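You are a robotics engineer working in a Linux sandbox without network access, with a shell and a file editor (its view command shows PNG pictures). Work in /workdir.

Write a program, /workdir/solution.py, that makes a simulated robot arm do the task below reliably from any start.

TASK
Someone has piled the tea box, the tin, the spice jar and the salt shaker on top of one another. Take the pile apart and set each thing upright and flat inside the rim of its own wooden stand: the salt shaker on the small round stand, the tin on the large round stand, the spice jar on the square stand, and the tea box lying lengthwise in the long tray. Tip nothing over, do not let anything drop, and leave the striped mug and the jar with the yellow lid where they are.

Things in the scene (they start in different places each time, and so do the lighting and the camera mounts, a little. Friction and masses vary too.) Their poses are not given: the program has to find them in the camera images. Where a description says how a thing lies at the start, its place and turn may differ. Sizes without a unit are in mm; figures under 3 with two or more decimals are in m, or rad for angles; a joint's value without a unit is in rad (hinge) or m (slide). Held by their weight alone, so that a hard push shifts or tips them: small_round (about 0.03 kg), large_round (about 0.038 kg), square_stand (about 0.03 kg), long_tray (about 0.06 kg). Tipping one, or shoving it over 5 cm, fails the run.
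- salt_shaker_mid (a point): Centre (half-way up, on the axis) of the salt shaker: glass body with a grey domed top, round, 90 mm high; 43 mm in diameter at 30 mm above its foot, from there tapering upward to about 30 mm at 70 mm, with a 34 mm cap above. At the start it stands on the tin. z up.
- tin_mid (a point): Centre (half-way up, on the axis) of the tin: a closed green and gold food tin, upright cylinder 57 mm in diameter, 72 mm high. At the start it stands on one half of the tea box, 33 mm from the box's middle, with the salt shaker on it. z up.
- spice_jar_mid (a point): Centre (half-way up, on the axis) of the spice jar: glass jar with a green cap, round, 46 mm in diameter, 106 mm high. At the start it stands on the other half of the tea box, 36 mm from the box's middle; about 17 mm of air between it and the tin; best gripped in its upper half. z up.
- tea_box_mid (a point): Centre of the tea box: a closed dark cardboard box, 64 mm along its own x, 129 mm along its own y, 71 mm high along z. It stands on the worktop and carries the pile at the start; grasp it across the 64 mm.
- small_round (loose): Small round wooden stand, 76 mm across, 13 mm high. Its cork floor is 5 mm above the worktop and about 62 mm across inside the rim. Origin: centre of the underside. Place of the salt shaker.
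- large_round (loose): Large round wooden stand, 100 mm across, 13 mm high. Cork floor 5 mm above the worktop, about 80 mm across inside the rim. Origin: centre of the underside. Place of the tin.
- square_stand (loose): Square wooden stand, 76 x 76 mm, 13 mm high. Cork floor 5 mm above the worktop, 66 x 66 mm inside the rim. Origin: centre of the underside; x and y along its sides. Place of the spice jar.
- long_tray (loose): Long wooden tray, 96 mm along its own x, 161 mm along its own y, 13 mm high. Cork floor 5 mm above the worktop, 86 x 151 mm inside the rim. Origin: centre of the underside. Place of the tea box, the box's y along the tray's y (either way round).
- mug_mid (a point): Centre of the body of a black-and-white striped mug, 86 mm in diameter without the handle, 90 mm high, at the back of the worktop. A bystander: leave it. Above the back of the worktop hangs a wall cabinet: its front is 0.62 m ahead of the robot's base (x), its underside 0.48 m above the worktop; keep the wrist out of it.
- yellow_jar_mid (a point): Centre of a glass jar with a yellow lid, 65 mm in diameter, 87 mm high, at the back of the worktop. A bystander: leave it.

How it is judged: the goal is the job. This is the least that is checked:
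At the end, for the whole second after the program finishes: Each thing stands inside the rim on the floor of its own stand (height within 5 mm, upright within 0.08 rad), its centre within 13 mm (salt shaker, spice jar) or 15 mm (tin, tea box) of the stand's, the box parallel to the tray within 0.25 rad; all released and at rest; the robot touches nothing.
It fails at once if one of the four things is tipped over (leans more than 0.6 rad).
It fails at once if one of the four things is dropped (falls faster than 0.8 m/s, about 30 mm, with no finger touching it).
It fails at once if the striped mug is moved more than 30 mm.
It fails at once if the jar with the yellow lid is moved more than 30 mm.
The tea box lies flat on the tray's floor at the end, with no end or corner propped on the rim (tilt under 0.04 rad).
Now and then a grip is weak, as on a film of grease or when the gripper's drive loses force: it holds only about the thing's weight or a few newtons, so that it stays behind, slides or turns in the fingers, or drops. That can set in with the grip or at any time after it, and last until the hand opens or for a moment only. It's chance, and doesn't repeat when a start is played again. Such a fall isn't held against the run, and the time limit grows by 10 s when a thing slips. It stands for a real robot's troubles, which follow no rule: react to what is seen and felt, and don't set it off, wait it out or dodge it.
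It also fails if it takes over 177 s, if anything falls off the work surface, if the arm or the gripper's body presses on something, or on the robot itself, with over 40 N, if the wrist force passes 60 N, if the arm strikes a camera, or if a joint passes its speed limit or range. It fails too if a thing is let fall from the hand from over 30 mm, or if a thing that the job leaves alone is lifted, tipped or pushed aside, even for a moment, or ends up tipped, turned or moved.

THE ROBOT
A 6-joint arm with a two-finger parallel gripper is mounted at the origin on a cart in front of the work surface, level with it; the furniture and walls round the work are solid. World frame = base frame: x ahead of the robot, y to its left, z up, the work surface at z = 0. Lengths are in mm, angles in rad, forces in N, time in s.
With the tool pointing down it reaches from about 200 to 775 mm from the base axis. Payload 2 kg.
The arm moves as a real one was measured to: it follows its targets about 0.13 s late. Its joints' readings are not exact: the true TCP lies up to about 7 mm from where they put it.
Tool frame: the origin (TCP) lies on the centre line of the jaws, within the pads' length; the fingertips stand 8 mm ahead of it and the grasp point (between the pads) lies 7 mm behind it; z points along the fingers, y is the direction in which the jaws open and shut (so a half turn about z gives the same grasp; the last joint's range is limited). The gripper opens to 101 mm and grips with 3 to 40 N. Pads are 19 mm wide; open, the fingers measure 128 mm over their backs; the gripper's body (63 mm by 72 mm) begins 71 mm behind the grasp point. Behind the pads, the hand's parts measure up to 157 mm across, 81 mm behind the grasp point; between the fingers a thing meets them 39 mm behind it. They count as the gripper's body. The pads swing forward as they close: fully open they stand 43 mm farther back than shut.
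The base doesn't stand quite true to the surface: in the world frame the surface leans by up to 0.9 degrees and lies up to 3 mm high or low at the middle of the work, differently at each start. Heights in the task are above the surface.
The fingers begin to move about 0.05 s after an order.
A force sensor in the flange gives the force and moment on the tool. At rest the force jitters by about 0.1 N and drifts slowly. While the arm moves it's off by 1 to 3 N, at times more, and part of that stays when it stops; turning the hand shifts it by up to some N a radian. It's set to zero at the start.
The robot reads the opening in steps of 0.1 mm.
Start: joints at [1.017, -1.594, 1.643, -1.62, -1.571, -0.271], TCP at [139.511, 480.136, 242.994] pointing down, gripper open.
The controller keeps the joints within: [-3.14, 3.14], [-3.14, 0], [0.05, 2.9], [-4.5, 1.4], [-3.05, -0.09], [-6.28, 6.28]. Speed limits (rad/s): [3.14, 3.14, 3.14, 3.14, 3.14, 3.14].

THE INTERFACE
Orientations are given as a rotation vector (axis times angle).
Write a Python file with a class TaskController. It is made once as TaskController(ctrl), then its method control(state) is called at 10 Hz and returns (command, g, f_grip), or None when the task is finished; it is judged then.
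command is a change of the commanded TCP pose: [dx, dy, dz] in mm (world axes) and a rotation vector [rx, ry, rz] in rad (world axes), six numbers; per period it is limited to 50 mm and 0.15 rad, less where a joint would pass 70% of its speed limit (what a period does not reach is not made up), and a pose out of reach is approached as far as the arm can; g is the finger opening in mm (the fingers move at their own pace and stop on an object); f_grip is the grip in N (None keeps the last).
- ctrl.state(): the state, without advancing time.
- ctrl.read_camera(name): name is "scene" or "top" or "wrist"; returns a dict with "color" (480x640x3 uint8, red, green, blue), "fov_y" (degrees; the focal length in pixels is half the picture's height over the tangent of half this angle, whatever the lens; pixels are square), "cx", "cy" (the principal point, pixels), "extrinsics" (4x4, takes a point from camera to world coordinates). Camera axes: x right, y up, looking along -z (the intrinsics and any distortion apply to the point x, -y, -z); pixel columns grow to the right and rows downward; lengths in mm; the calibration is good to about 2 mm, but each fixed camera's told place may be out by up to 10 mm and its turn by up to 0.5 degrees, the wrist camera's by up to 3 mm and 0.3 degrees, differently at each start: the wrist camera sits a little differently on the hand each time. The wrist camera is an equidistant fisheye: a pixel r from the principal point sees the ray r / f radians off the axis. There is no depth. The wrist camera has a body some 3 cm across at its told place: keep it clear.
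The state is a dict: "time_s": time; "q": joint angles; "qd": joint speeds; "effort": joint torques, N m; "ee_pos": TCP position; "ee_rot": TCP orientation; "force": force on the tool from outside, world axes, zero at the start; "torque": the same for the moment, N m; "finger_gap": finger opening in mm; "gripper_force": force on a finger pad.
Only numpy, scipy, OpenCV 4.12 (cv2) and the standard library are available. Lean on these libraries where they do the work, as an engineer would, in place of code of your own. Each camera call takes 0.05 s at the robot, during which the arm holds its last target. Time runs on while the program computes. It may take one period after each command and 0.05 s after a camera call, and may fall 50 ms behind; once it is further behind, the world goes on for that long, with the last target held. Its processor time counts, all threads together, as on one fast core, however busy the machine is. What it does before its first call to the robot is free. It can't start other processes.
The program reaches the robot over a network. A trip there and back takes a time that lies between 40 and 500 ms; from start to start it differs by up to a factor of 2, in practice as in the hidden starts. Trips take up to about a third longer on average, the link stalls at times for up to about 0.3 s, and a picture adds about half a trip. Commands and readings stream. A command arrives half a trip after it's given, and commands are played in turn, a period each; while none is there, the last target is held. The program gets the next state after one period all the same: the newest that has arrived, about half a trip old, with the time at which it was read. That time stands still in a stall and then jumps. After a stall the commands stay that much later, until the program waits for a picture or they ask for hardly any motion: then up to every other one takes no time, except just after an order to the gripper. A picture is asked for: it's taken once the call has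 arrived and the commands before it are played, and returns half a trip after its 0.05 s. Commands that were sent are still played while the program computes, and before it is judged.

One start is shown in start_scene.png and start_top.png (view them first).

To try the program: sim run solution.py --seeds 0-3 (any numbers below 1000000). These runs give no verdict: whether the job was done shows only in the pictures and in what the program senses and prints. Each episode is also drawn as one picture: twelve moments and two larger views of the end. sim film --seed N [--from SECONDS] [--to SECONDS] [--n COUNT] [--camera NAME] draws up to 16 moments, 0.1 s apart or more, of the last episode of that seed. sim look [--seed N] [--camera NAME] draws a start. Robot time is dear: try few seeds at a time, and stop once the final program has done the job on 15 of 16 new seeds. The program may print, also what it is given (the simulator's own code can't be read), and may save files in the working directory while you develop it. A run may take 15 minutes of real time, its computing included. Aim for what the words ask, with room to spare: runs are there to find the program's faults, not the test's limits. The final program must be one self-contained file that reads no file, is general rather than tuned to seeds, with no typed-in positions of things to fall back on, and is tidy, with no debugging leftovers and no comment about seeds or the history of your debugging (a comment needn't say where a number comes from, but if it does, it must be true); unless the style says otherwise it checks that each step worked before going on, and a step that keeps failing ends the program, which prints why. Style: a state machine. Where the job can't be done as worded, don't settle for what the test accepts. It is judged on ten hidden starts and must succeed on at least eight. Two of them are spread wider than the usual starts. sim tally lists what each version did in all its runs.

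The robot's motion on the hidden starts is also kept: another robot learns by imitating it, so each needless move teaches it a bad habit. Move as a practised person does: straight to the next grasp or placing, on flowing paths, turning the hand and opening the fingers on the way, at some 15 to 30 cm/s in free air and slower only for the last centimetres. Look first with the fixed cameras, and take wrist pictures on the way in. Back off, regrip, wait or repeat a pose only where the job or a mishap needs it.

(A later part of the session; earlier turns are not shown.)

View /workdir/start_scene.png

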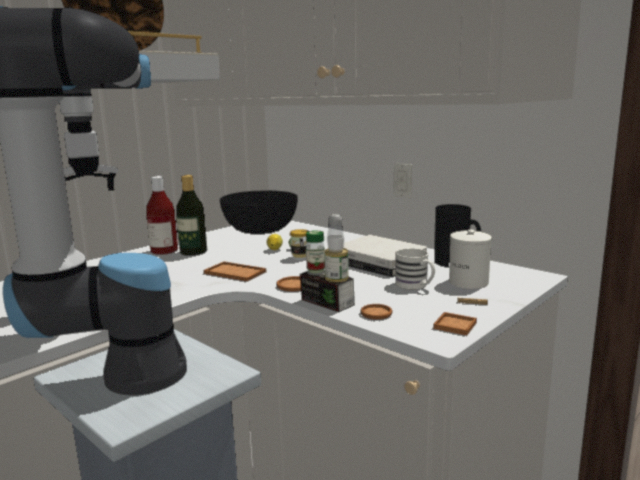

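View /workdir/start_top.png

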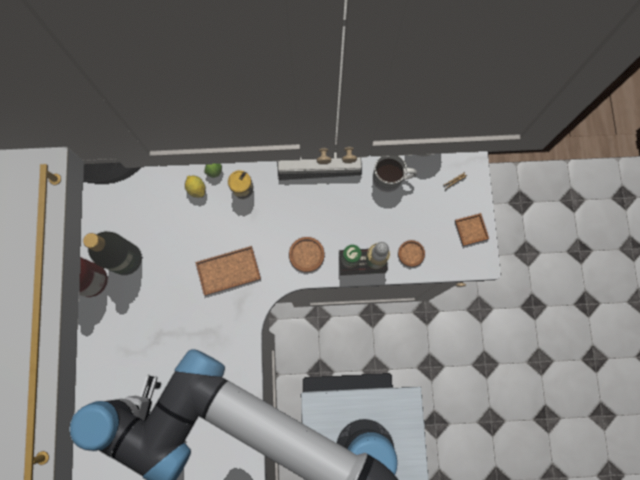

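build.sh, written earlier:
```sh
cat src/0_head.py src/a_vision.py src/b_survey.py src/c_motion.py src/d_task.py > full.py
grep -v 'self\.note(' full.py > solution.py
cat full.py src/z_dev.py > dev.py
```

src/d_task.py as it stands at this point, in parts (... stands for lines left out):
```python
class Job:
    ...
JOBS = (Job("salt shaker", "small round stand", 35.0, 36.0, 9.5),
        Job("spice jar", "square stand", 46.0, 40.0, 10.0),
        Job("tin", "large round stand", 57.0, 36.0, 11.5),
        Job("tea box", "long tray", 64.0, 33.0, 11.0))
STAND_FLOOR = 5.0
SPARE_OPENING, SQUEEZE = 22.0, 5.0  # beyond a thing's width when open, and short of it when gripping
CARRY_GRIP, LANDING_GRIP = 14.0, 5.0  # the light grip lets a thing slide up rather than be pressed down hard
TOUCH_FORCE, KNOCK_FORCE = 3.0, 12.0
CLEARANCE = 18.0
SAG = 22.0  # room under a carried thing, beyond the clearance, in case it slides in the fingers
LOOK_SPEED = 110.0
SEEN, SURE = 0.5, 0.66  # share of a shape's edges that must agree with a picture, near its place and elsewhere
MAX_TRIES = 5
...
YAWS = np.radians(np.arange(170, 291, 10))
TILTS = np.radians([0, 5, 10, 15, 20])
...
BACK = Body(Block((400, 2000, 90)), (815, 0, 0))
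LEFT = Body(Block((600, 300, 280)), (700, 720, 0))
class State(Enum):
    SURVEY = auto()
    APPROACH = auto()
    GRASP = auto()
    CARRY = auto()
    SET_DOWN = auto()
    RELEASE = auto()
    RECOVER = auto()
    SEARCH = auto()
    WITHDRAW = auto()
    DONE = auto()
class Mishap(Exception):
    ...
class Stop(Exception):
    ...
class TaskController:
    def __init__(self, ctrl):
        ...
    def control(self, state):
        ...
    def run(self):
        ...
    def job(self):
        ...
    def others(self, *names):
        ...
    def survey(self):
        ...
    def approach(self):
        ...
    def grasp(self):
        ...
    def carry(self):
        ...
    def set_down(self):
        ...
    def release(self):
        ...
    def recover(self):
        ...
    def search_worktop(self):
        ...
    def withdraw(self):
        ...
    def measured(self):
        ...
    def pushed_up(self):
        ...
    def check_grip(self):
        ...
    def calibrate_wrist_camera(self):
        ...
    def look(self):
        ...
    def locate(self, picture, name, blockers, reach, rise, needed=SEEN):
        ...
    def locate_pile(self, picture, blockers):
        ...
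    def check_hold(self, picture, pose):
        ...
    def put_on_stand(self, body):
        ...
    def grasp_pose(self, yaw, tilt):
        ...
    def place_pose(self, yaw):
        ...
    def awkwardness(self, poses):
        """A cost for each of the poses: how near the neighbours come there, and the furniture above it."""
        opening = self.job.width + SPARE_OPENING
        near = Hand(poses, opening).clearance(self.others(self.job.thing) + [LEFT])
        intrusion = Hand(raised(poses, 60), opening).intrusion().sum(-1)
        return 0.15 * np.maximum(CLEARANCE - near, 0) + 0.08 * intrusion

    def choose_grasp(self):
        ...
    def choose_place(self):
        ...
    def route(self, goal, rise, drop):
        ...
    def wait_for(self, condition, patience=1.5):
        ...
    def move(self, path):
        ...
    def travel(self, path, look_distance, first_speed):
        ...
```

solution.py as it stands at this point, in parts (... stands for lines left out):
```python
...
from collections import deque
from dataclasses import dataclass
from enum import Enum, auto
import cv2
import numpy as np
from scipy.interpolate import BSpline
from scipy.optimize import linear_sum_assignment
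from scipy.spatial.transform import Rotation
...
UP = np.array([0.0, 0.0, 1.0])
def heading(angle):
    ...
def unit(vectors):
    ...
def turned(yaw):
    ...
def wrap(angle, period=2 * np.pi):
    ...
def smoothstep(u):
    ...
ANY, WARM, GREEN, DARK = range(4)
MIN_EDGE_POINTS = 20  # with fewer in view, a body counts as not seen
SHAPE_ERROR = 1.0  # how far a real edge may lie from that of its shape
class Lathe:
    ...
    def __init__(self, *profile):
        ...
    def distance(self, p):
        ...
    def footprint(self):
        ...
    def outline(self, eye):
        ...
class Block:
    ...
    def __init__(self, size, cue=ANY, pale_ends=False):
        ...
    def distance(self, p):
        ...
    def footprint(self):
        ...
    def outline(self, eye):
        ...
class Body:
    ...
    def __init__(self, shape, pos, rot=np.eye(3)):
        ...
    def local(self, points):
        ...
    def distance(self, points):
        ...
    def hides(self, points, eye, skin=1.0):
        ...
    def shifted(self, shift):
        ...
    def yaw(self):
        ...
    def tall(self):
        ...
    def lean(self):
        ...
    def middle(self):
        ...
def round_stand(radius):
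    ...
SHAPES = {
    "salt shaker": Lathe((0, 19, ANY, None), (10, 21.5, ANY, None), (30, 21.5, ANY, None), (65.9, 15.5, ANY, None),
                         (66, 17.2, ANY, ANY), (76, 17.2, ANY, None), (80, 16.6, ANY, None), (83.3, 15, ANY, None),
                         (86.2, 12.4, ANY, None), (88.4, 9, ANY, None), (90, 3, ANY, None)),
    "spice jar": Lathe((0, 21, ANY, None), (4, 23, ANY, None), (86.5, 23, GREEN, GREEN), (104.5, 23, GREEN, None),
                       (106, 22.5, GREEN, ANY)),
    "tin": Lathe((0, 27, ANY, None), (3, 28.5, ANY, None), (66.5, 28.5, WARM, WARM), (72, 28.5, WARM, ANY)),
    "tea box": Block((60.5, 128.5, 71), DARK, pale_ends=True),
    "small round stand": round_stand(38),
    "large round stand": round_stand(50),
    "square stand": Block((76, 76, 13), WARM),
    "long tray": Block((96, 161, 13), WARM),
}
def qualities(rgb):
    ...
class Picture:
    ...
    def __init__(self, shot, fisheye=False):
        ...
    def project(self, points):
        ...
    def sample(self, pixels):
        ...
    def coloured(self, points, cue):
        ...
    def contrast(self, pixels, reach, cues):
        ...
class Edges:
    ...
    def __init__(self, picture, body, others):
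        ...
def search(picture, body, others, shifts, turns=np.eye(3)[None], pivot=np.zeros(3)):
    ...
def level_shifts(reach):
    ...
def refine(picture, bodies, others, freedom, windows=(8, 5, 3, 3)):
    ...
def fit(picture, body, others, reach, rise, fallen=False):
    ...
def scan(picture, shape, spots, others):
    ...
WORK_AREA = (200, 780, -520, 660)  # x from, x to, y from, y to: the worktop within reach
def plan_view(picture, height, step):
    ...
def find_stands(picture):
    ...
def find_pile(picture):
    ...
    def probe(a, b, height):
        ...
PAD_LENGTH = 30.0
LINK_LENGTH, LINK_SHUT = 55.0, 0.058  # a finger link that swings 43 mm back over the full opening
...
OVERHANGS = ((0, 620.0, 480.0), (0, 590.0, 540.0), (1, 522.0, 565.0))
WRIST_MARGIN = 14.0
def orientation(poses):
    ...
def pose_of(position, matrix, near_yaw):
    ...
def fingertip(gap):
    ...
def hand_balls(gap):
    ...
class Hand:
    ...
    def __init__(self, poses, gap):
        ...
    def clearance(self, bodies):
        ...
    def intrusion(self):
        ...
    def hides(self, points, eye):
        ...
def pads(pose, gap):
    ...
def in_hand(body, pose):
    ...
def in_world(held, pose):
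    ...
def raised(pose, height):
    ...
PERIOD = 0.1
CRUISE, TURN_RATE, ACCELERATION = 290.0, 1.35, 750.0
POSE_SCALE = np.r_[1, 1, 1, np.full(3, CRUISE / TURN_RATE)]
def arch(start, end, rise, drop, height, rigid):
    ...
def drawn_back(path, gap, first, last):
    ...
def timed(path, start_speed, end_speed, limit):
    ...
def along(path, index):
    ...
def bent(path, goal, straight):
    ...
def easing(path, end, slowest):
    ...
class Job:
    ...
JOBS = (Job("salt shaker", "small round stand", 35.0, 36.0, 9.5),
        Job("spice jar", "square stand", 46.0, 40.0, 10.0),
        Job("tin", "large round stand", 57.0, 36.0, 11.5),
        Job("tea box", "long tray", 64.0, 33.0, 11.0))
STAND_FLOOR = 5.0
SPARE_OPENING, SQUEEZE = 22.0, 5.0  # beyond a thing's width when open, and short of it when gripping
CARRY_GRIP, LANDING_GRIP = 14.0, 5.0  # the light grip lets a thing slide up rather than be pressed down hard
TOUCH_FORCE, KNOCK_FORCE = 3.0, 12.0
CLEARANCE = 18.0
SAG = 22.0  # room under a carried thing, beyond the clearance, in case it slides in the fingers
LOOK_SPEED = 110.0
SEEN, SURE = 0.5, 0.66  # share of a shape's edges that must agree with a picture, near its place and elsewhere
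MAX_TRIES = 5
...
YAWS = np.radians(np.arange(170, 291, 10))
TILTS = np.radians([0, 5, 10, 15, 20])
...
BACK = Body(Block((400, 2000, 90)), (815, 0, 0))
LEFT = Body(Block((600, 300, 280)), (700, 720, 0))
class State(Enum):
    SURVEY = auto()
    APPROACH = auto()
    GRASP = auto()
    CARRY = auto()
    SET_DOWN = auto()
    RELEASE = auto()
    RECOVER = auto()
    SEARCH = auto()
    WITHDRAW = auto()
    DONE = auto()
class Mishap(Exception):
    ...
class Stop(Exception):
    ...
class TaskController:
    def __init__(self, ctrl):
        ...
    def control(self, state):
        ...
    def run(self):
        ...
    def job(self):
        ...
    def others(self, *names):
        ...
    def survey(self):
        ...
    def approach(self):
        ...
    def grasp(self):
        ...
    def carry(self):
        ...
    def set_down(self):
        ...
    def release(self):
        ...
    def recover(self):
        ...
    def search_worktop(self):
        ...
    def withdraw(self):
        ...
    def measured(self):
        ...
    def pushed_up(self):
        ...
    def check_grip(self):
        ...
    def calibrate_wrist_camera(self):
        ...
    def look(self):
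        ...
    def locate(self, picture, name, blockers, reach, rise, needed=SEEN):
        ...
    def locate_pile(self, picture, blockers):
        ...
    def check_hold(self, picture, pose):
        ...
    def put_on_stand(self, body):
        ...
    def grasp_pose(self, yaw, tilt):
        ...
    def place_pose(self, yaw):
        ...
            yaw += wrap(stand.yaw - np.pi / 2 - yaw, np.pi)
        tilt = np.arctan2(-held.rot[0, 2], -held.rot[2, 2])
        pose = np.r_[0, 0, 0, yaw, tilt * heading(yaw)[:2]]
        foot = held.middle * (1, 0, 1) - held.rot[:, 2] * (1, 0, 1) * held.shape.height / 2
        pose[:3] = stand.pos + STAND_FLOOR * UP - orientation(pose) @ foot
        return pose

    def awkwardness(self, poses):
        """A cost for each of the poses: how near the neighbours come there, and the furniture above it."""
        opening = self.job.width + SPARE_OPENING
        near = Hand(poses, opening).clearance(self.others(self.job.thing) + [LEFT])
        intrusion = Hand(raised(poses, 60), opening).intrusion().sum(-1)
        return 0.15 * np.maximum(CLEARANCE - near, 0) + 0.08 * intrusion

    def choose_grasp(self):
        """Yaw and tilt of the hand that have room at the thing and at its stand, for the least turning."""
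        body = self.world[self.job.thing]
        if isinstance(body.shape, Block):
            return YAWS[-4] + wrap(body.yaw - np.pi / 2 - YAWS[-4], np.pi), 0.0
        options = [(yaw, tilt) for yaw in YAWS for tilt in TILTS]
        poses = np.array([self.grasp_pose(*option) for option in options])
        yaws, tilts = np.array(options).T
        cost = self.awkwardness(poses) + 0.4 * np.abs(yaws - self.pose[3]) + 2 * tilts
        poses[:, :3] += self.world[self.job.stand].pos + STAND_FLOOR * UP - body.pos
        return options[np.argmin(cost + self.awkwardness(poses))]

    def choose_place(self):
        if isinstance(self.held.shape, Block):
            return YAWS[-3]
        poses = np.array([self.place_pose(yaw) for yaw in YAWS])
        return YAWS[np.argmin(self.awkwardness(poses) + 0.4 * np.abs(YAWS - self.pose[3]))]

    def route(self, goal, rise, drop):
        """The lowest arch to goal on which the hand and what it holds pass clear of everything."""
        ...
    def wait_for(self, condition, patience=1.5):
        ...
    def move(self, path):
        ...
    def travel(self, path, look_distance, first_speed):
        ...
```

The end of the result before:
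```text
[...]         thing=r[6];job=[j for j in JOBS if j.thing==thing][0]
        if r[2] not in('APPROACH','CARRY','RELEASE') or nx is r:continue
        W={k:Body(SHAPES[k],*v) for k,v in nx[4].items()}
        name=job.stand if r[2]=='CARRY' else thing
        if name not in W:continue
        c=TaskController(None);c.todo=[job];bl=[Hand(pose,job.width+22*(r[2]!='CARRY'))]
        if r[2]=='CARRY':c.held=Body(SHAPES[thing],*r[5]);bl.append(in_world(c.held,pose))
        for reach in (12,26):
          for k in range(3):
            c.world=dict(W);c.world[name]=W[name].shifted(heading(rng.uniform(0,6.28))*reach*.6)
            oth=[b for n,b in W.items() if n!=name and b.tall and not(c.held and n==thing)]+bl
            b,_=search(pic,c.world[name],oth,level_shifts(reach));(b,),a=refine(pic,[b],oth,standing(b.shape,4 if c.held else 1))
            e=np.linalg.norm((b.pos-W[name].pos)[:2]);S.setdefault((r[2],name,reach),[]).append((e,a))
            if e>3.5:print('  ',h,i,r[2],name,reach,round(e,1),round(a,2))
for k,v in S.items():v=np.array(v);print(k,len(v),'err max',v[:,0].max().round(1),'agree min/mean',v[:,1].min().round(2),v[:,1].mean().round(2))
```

```bash
cd /workdir && cat > t11.py <<'EOF'
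import pickle,cv2,numpy as np
from solution import *
d=pickle.load(open('data/s0.pkl','rb'));print(type(d), d.keys() if isinstance(d,dict) else len(d))
ims=[]
for i in range(32):
    d=pickle.load(open(f'data/s{i}.pkl','rb'));p=Picture(d['top'])
    y,x=np.meshgrid(np.arange(480,-400,-2.2),np.arange(780,440,-2.2))
    im=(np.clip(p.sample(p.project(np.stack([x,y,np.full(x.shape,60.)],-1)))*.85,0,1)*255).astype(np.uint8)[...,::-1].copy()
    r=int((780-615)/2.2);im[r]=(0,0,255);ims.append(im)
cv2.imwrite('a.png',np.vstack([np.hstack(ims[i:i+4]) for i in range(0,32,4)]))
EOF
python3 t11.py
```

View /workdir/a.png

```text
<class 'dict'> dict_keys(['state', 'top', 'scene'])
```

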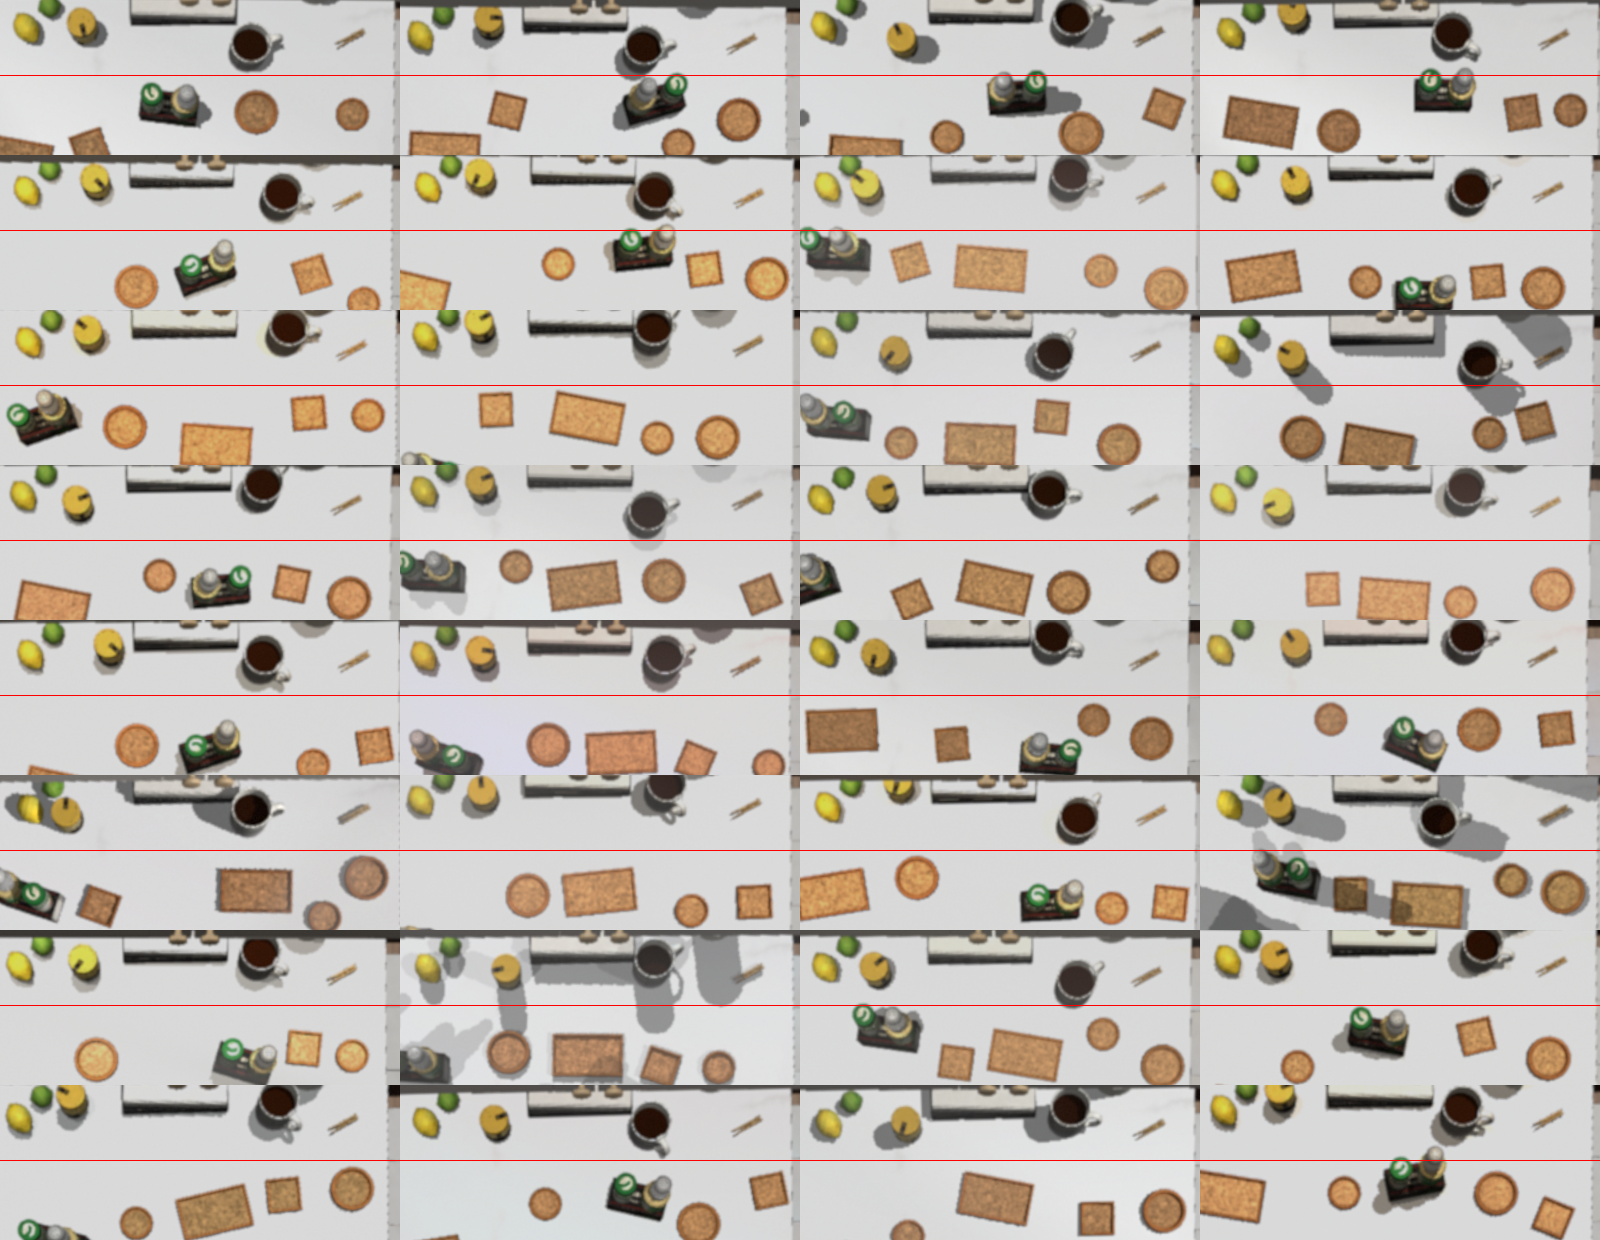

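```bash
cd /workdir && python3 t9.py; sed -i 's/clearance(self.others(self.job.thing) + \[LEFT\])/clearance(self.others(self.job.thing) + [BACK, LEFT])/' src/d_task.py; sh build.sh; echo; python3 t9.py
```

```text
cabinet [10. 14. 14.] [((49, 'tea box', 'car'), np.float64(10.0), [605.0, 472.0]), ((115, 'tea box', 'car'), np.float64(11.0), [601.0, 245.0]), ((245, 'tea box', 'car'), np.float64(12.0), [604.0, -13.0]), ((37, 'tea box', 'car'), np.float64(12.0), [604.0, 477.0])]
shelf [19. 19. 23.] [((212, 'salt shaker', 'app'), np.float64(19.0), [539.0, 500.0]), ((13, 'salt shaker', 'app'), np.float64(19.0), [471.0, 511.0]), ((102, 'salt shaker', 'app'), np.float64(19.0), [550.0, 470.0]), ((48, 'salt shaker', 'app'), np.float64(19.0), [560.0, 464.0])]
knob [12. 14. 19.] [((25, 'tea box', 'car'), np.float64(12.0), [566.0, -298.0]), ((34, 'tea box', 'car'), np.float64(12.0), [569.0, 496.0]), ((144, 'salt shaker', 'car'), np.float64(12.0), [554.0, -1.0]), ((106, 'salt shaker', 'car'), np.float64(13.0), [596.0, -35.0])]
bottle [21. 34. 55.] [((48, 'spice jar', 'app'), np.float64(21.0), [584.0, 529.0]), ((160, 'tin', 'app'), np.float64(24.0), [583.0, 518.0]), ((42, 'tin', 'app'), np.float64(24.0), [608.0, 523.0]), ((188, 'tin', 'app'), np.float64(24.0), [587.0, 525.0])]
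hand-others [ 4. 11. 15.] [((15, 'spice jar', 'app'), np.float64(4.0), [601.0, -306.0]), ((126, 'spice jar', 'app'), np.float64(6.0), [614.0, 449.0]), ((168, 'spice jar', 'app'), np.float64(6.0), [584.0, -129.0]), ((126, 'spice jar', 'car'), np.float64(7.0), [493.0, -207.0])]
hand-thing [ 9. 11. 11.] [((92, 'spice jar', 'app'), np.float64(9.0), [559.0, 138.0]), ((190, 'spice jar', 'app'), np.float64(9.0), [500.0, 270.0]), ((208, 'spice jar', 'app'), np.float64(10.0), [520.0, -262.0]), ((139, 'spice jar', 'app'), np.float64(11.0), [517.0, -324.0])]
carried [-3. 11. 14.] [((243, 'tea box', 'car'), np.float64(-3.0), [522.0, -314.0]), ((234, 'tea box', 'car'), np.float64(3.0), [563.0, 406.0]), ((45, 'tea box', 'car'), np.float64(8.0), [465.0, 388.0]), ((99, 'tea box', 'car'), np.float64(9.0), [597.0, 314.0])]
z max 305.6208853361377 yaw step 13.078969992368883

cabinet [10. 14. 14.] [((49, 'tea box', 'car'), np.float64(10.0), [605.0, 472.0]), ((115, 'tea box', 'car'), np.float64(11.0), [601.0, 245.0]), ((245, 'tea box', 'car'), np.float64(12.0), [604.0, -13.0]), ((37, 'tea box', 'car'), np.float64(12.0), [604.0, 477.0])]
shelf [ 9. 19. 22.] [((111, 'salt shaker', 'app'), np.float64(9.0), [399.0, 476.0]), ((111, 'salt shaker', 'car'), np.float64(9.0), [601.0, -360.0]), ((102, 'salt shaker', 'car'), np.float64(15.0), [595.0, 219.0]), ((102, 'salt shaker', 'app'), np.float64(15.0), [550.0, 470.0])]
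knob [12. 14. 19.] [((25, 'tea box', 'car'), np.float64(12.0), [566.0, -298.0]), ((34, 'tea box', 'car'), np.float64(12.0), [569.0, 496.0]), ((144, 'salt shaker', 'car'), np.float64(12.0), [554.0, -1.0]), ((106, 'salt shaker', 'car'), np.float64(13.0), [596.0, -35.0])]
bottle [18. 31. 53.] [((160, 'tin', 'app'), np.float64(18.0), [583.0, 518.0]), ((209, 'tin', 'app'), np.float64(19.0), [557.0, 518.0]), ((48, 'spice jar', 'app'), np.float64(21.0), [584.0, 529.0]), ((209, 'tin', 'car'), np.float64(22.0), [560.0, 165.0])]
hand-others [-0.  1.  8.] [((231, 'spice jar', 'app'), np.float64(-0.0), [367.0, 529.0]), ((163, 'spice jar', 'app'), np.float64(0.0), [601.0, 186.0]), ((189, 'spice jar', 'app'), np.float64(0.0), [599.0, -144.0]), ((152, 'spice jar', 'app'), np.float64(0.0), [598.0, 423.0])]
hand-thing [ 9. 11. 11.] [((92, 'spice jar', 'app'), np.float64(9.0), [559.0, 138.0]), ((190, 'spice jar', 'app'), np.float64(9.0), [500.0, 270.0]), ((208, 'spice jar', 'app'), np.float64(10.0), [520.0, -262.0]), ((197, 'spice jar', 'app'), np.float64(10.0), [475.0, 275.0])]
carried [-3. 11. 14.] [((243, 'tea box', 'car'), np.float64(-3.0), [522.0, -314.0]), ((231, 'spice jar', 'car'), np.float64(1.0), [577.0, -176.0]), ((234, 'tea box', 'car'), np.float64(3.0), [563.0, 406.0]), ((226, 'spice jar', 'car'), np.float64(4.0), [585.0, -225.0])]
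z max 319.48078749267654 yaw step 13.078969992368883
```

```bash
cd /workdir && python3 - <<'EOF'
p='src/d_task.py'; s=open(p).read()
old=s[s.index("    def awkwardness"):s.index("    def choose_grasp")]
new='''    def awkwardness(self, poses):
        """A cost for each of the poses: how near the neighbours come there, and the furniture above it."""
        opening = self.job.width + SPARE_OPENING
        near = Hand(poses, opening).clearance(self.others(self.job.thing) + [LEFT])
        intrusion = Hand(raised(poses, 60), opening).intrusion().sum(-1)
        return 0.15 * np.maximum(CLEARANCE - near, 0) + 0.08 * intrusion

'''
s=s.replace(old,new)
s=s.replace('''        return YAWS[np.argmin(self.awkwardness(poses) + 0.4 * np.abs(YAWS - self.pose[3]))]
''','''        trespass = np.clip(-Hand(poses, self.job.width + SPARE_OPENING).clearance([BACK]), 0, 20)
        return YAWS[np.argmin(self.awkwardness(poses) + 0.04 * trespass + 0.4 * np.abs(YAWS - self.pose[3]))]
''')
s=s.replace('''    def choose_place(self):
''','''    def choose_place(self):
        """Yaw of the hand that has room at the stand and keeps the fingers from the clutter, for the least turning."""
''')
open(p,'w').write(s)
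EOF
sh build.sh; python3 t9.py; awk 'length>120{print FILENAME": "FNR}' solution.py; python3 -m pyflakes solution.py
```

```text
cabinet [10. 14. 14.] [((49, 'tea box', 'car'), np.float64(10.0), [605.0, 472.0]), ((115, 'tea box', 'car'), np.float64(11.0), [601.0, 245.0]), ((245, 'tea box', 'car'), np.float64(12.0), [604.0, -13.0]), ((37, 'tea box', 'car'), np.float64(12.0), [604.0, 477.0])]
shelf [19. 19. 22.] [((212, 'salt shaker', 'app'), np.float64(19.0), [539.0, 500.0]), ((13, 'salt shaker', 'app'), np.float64(19.0), [471.0, 511.0]), ((102, 'salt shaker', 'app'), np.float64(19.0), [550.0, 470.0]), ((48, 'salt shaker', 'app'), np.float64(19.0), [560.0, 464.0])]
knob [12. 14. 19.] [((25, 'tea box', 'car'), np.float64(12.0), [566.0, -298.0]), ((34, 'tea box', 'car'), np.float64(12.0), [569.0, 496.0]), ((144, 'salt shaker', 'car'), np.float64(12.0), [554.0, -1.0]), ((154, 'tin', 'car'), np.float64(13.0), [596.0, 405.0])]
bottle [21. 34. 54.] [((48, 'spice jar', 'app'), np.float64(21.0), [584.0, 529.0]), ((160, 'tin', 'app'), np.float64(24.0), [583.0, 518.0]), ((42, 'tin', 'app'), np.float64(24.0), [608.0, 523.0]), ((188, 'tin', 'app'), np.float64(24.0), [587.0, 525.0])]
hand-others [ 3. 11. 15.] [((126, 'spice jar', 'app'), np.float64(3.0), [614.0, 449.0]), ((15, 'spice jar', 'app'), np.float64(4.0), [601.0, -306.0]), ((168, 'spice jar', 'app'), np.float64(6.0), [584.0, -129.0]), ((235, 'spice jar', 'app'), np.float64(7.0), [611.0, -170.0])]
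hand-thing [ 9. 11. 11.] [((92, 'spice jar', 'app'), np.float64(9.0), [559.0, 138.0]), ((190, 'spice jar', 'app'), np.float64(9.0), [500.0, 270.0]), ((208, 'spice jar', 'app'), np.float64(10.0), [520.0, -262.0]), ((139, 'spice jar', 'app'), np.float64(11.0), [517.0, -324.0])]
carried [-3. 11. 14.] [((243, 'tea box', 'car'), np.float64(-3.0), [522.0, -314.0]), ((234, 'tea box', 'car'), np.float64(3.0), [563.0, 406.0]), ((97, 'spice jar', 'car'), np.float64(7.0), [597.0, 145.0]), ((45, 'tea box', 'car'), np.float64(8.0), [465.0, 388.0])]
z max 319.48078749267654 yaw step 13.078969992368883
```

```bash
cd /workdir && md5sum solution.py && sim run solution.py --seeds 100-103
```

```text
973c2b0b8f670004d3bf19aaddf52e4d  solution.py
seed 100: ran (34.88 s, 0.05 s of it while the program computed)
  peaks (forces smoothed over 0.04 s; joint_speed as a share of its limit): {'wrist_N': 15.39, 'joint_speed': 0.42}
  printed:
    The salt shaker stands on the small round stand, 2 mm off its middle.
    The spice jar stands on the square stand, 3 mm off its middle.
    The tin stands on the large round stand, 4 mm off its middle.
    The tea box stands on the long tray, 6 mm off its middle.
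    Done: all four things are in their stands.
seed 101: ran (32.53 s)
  peaks (forces smoothed over 0.04 s; joint_speed as a share of its limit): {'wrist_N': 13.96, 'joint_speed': 0.44}
  printed:
    The salt shaker stands on the small round stand, 1 mm off its middle.
    The spice jar stands on the square stand, 1 mm off its middle.
    The tin stands on the large round stand, 0 mm off its middle.
    CARRY: the tea box has slipped from the fingers.
    The tea box stands on the long tray, 2 mm off its middle.
    Done: all four things are in their stands.
seed 102: ran (34.59 s)
  peaks (forces smoothed over 0.04 s; joint_speed as a share of its limit): {'wrist_N': 13.03, 'joint_speed': 0.41}
  printed:
    The salt shaker stands on the small round stand, 1 mm off its middle.
    The spice jar stands on the square stand, 2 mm off its middle.
    The tin stands on the large round stand, 1 mm off its middle.
    The tea box stands on the long tray, 2 mm off its middle.
    Done: all four things are in their stands.
seed 103: ran (29.19 s)
  peaks (forces smoothed over 0.04 s; joint_speed as a share of its limit): {'wrist_N': 14.76, 'joint_speed': 0.45}
  printed:
    The salt shaker stands on the small round stand, 2 mm off its middle.
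    The spice jar stands on the square stand, 0 mm off its middle.
    The tin stands on the large round stand, 1 mm off its middle.
    The tea box stands on the long tray, 0 mm off its middle.
    Done: all four things are in their stands.
seed 100 drawn, picture: /workdir/pics/film_73_100.png
seed 101 drawn, picture: /workdir/pics/film_73_101.png
seed 102 drawn, picture: /workdir/pics/film_73_102.png
seed 103 drawn, picture: /workdir/pics/film_73_103.png
4 run
```

View /workdir/pics/film_73_100.png

View /workdir/pics/film_73_101.png

```bash
cd /workdir && python3 -c "
import cv2,numpy as np
cv2.imwrite('a.png',np.vstack([cv2.imread(f'pics/film_73_{s}.png')[675:] for s in (102,103)]))"
```

View /workdir/a.png

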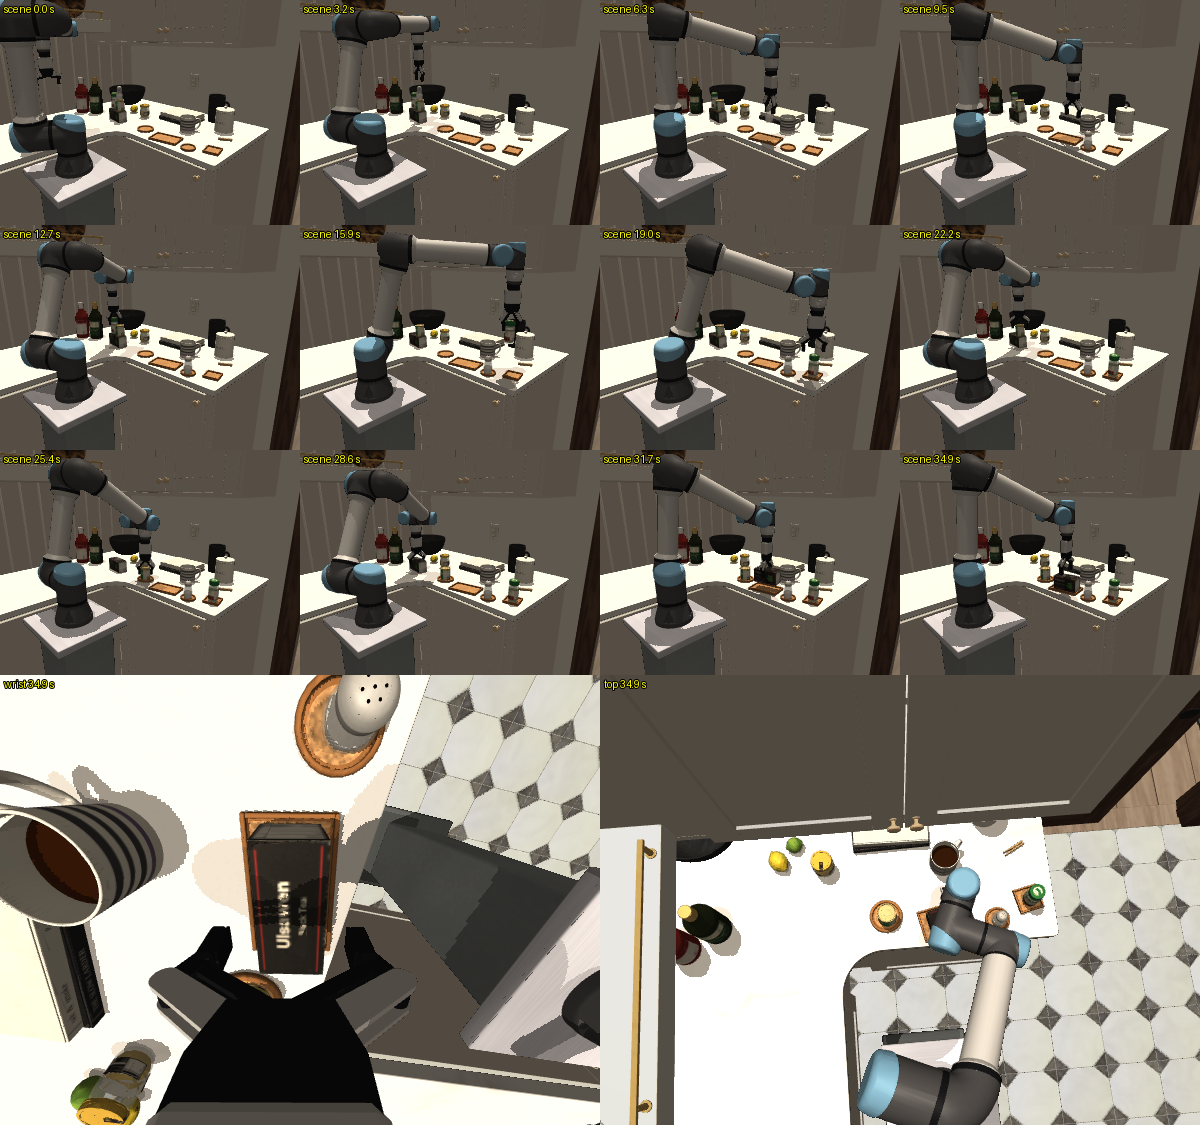

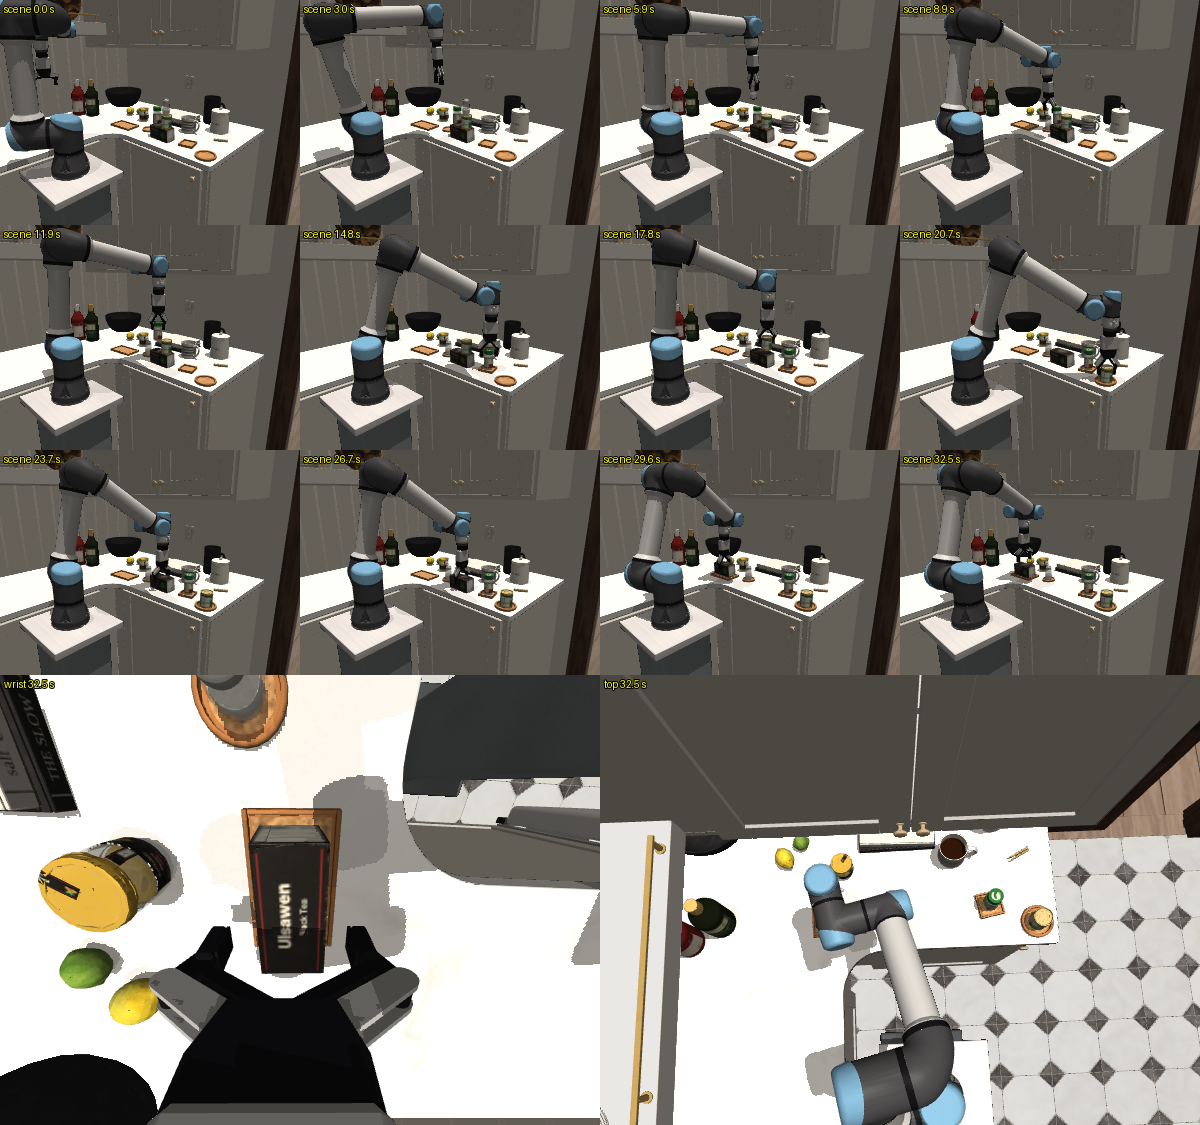

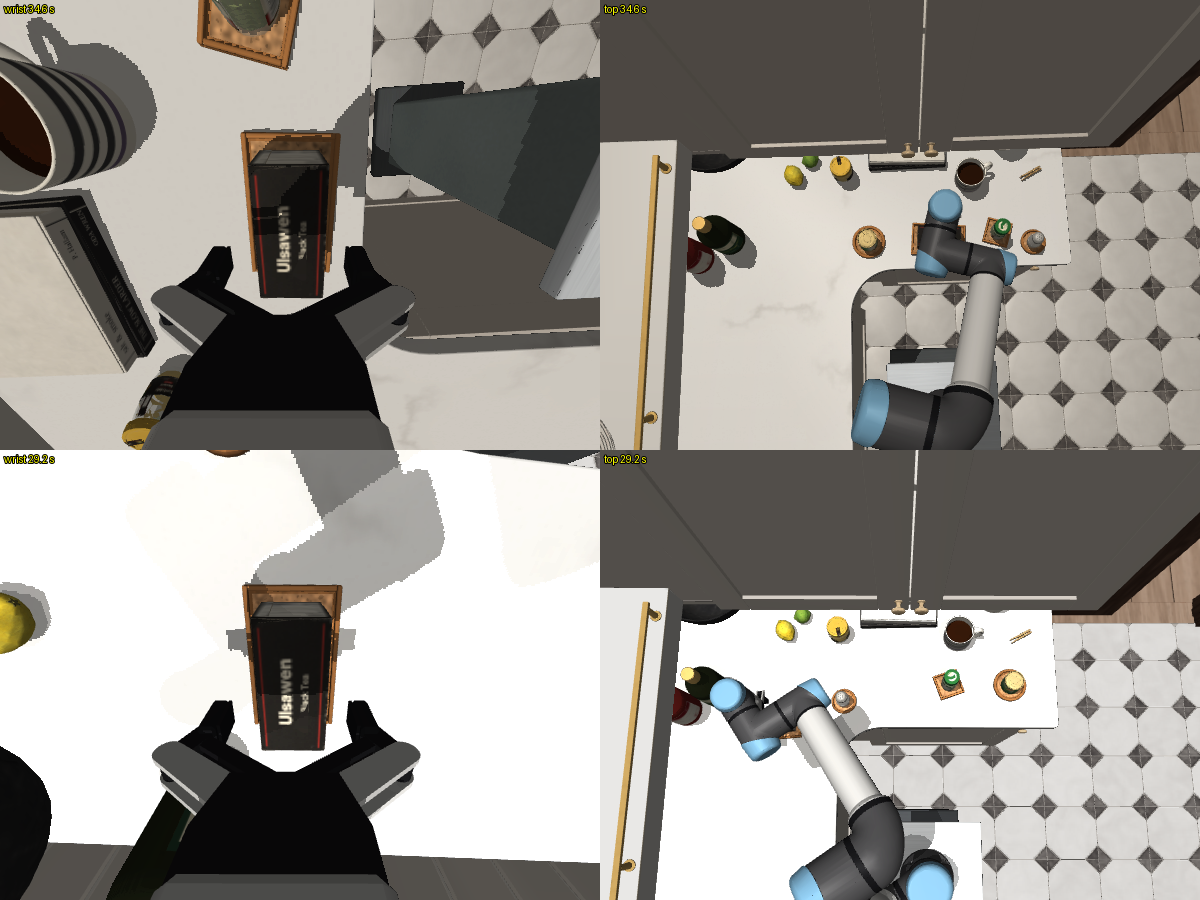

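```bash
cd /workdir && sim run solution.py --seeds 104-109
```

```text
seed 104: ran (34.51 s)
  peaks (forces smoothed over 0.04 s; joint_speed as a share of its limit): {'wrist_N': 15.41, 'joint_speed': 0.43}
  printed:
    The salt shaker stands on the small round stand, 0 mm off its middle.
    The spice jar stands on the square stand, 2 mm off its middle.
    The tin stands on the large round stand, 2 mm off its middle.
    The tea box stands on the long tray, 2 mm off its middle.
    Done: all four things are in their stands.
seed 105: ran (36.93 s)
  peaks (forces smoothed over 0.04 s; joint_speed as a share of its limit): {'wrist_N': 15.01, 'joint_speed': 0.44}
  printed:
    The salt shaker stands on the small round stand, 1 mm off its middle.
    CARRY: the spice jar has slipped from the fingers.
    The spice jar stands on the square stand, 1 mm off its middle.
    CARRY: the tin has slipped from the fingers.
    The tin stands on the large round stand, 3 mm off its middle.
    The tea box stands on the long tray, 3 mm off its middle.
    Done: all four things are in their stands.
seed 106: ran (29.45 s)
  peaks (forces smoothed over 0.04 s; joint_speed as a share of its limit): {'wrist_N': 13.71, 'joint_speed': 0.43}
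  printed:
    The salt shaker stands on the small round stand, 2 mm off its middle.
    The spice jar stands on the square stand, 2 mm off its middle.
    The tin stands on the large round stand, 0 mm off its middle.
    The tea box stands on the long tray, 3 mm off its middle.
    Done: all four things are in their stands.
seed 107: ran (34.17 s)
  peaks (forces smoothed over 0.04 s; joint_speed as a share of its limit): {'wrist_N': 14.9, 'joint_speed': 0.43}
  printed:
    The salt shaker stands on the small round stand, 0 mm off its middle.
    The spice jar stands on the square stand, 1 mm off its middle.
    The tin stands on the large round stand, 1 mm off its middle.
    The tea box stands on the long tray, 1 mm off its middle.
    Done: all four things are in their stands.
seed 108: ran (34.85 s)
  peaks (forces smoothed over 0.04 s; joint_speed as a share of its limit): {'wrist_N': 14.48, 'joint_speed': 0.41}
  printed:
    The salt shaker stands on the small round stand, 0 mm off its middle.
    The spice jar stands on the square stand, 2 mm off its middle.
    The tin stands on the large round stand, 0 mm off its middle.
    The tea box stands on the long tray, 2 mm off its middle.
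    Done: all four things are in their stands.
seed 109: ran (28.56 s)
  peaks (forces smoothed over 0.04 s; joint_speed as a share of its limit): {'wrist_N': 15.31, 'joint_speed': 0.43}
  printed:
    The salt shaker stands on the small round stand, 1 mm off its middle.
    The spice jar stands on the square stand, 2 mm off its middle.
    The tin stands on the large round stand, 1 mm off its middle.
    Stopped: the long tray is not to be seen under the tea box.
seed 104 drawn, picture: /workdir/pics/film_79_104.png
seed 105 drawn, picture: /workdir/pics/film_79_105.png
seed 106 drawn, picture: /workdir/pics/film_79_106.png
seed 107 drawn, picture: /workdir/pics/film_79_107.png
seed 108 drawn, picture: /workdir/pics/film_79_108.png
seed 109 drawn, picture: /workdir/pics/film_79_109.png
6 run
```

View /workdir/pics/film_79_109.png

```bash
cd /workdir && python3 -c "
import cv2,numpy as np
ims=[cv2.resize(cv2.imread(f'pics/film_79_{s}.png')[675:],None,fx=.7,fy=.7,interpolation=cv2.INTER_AREA) for s in (104,105,106,107,108,109)]
cv2.imwrite('a.png',np.vstack([np.hstack(ims[i:i+2]) for i in (0,2,4)]))"
```

View /workdir/a.png

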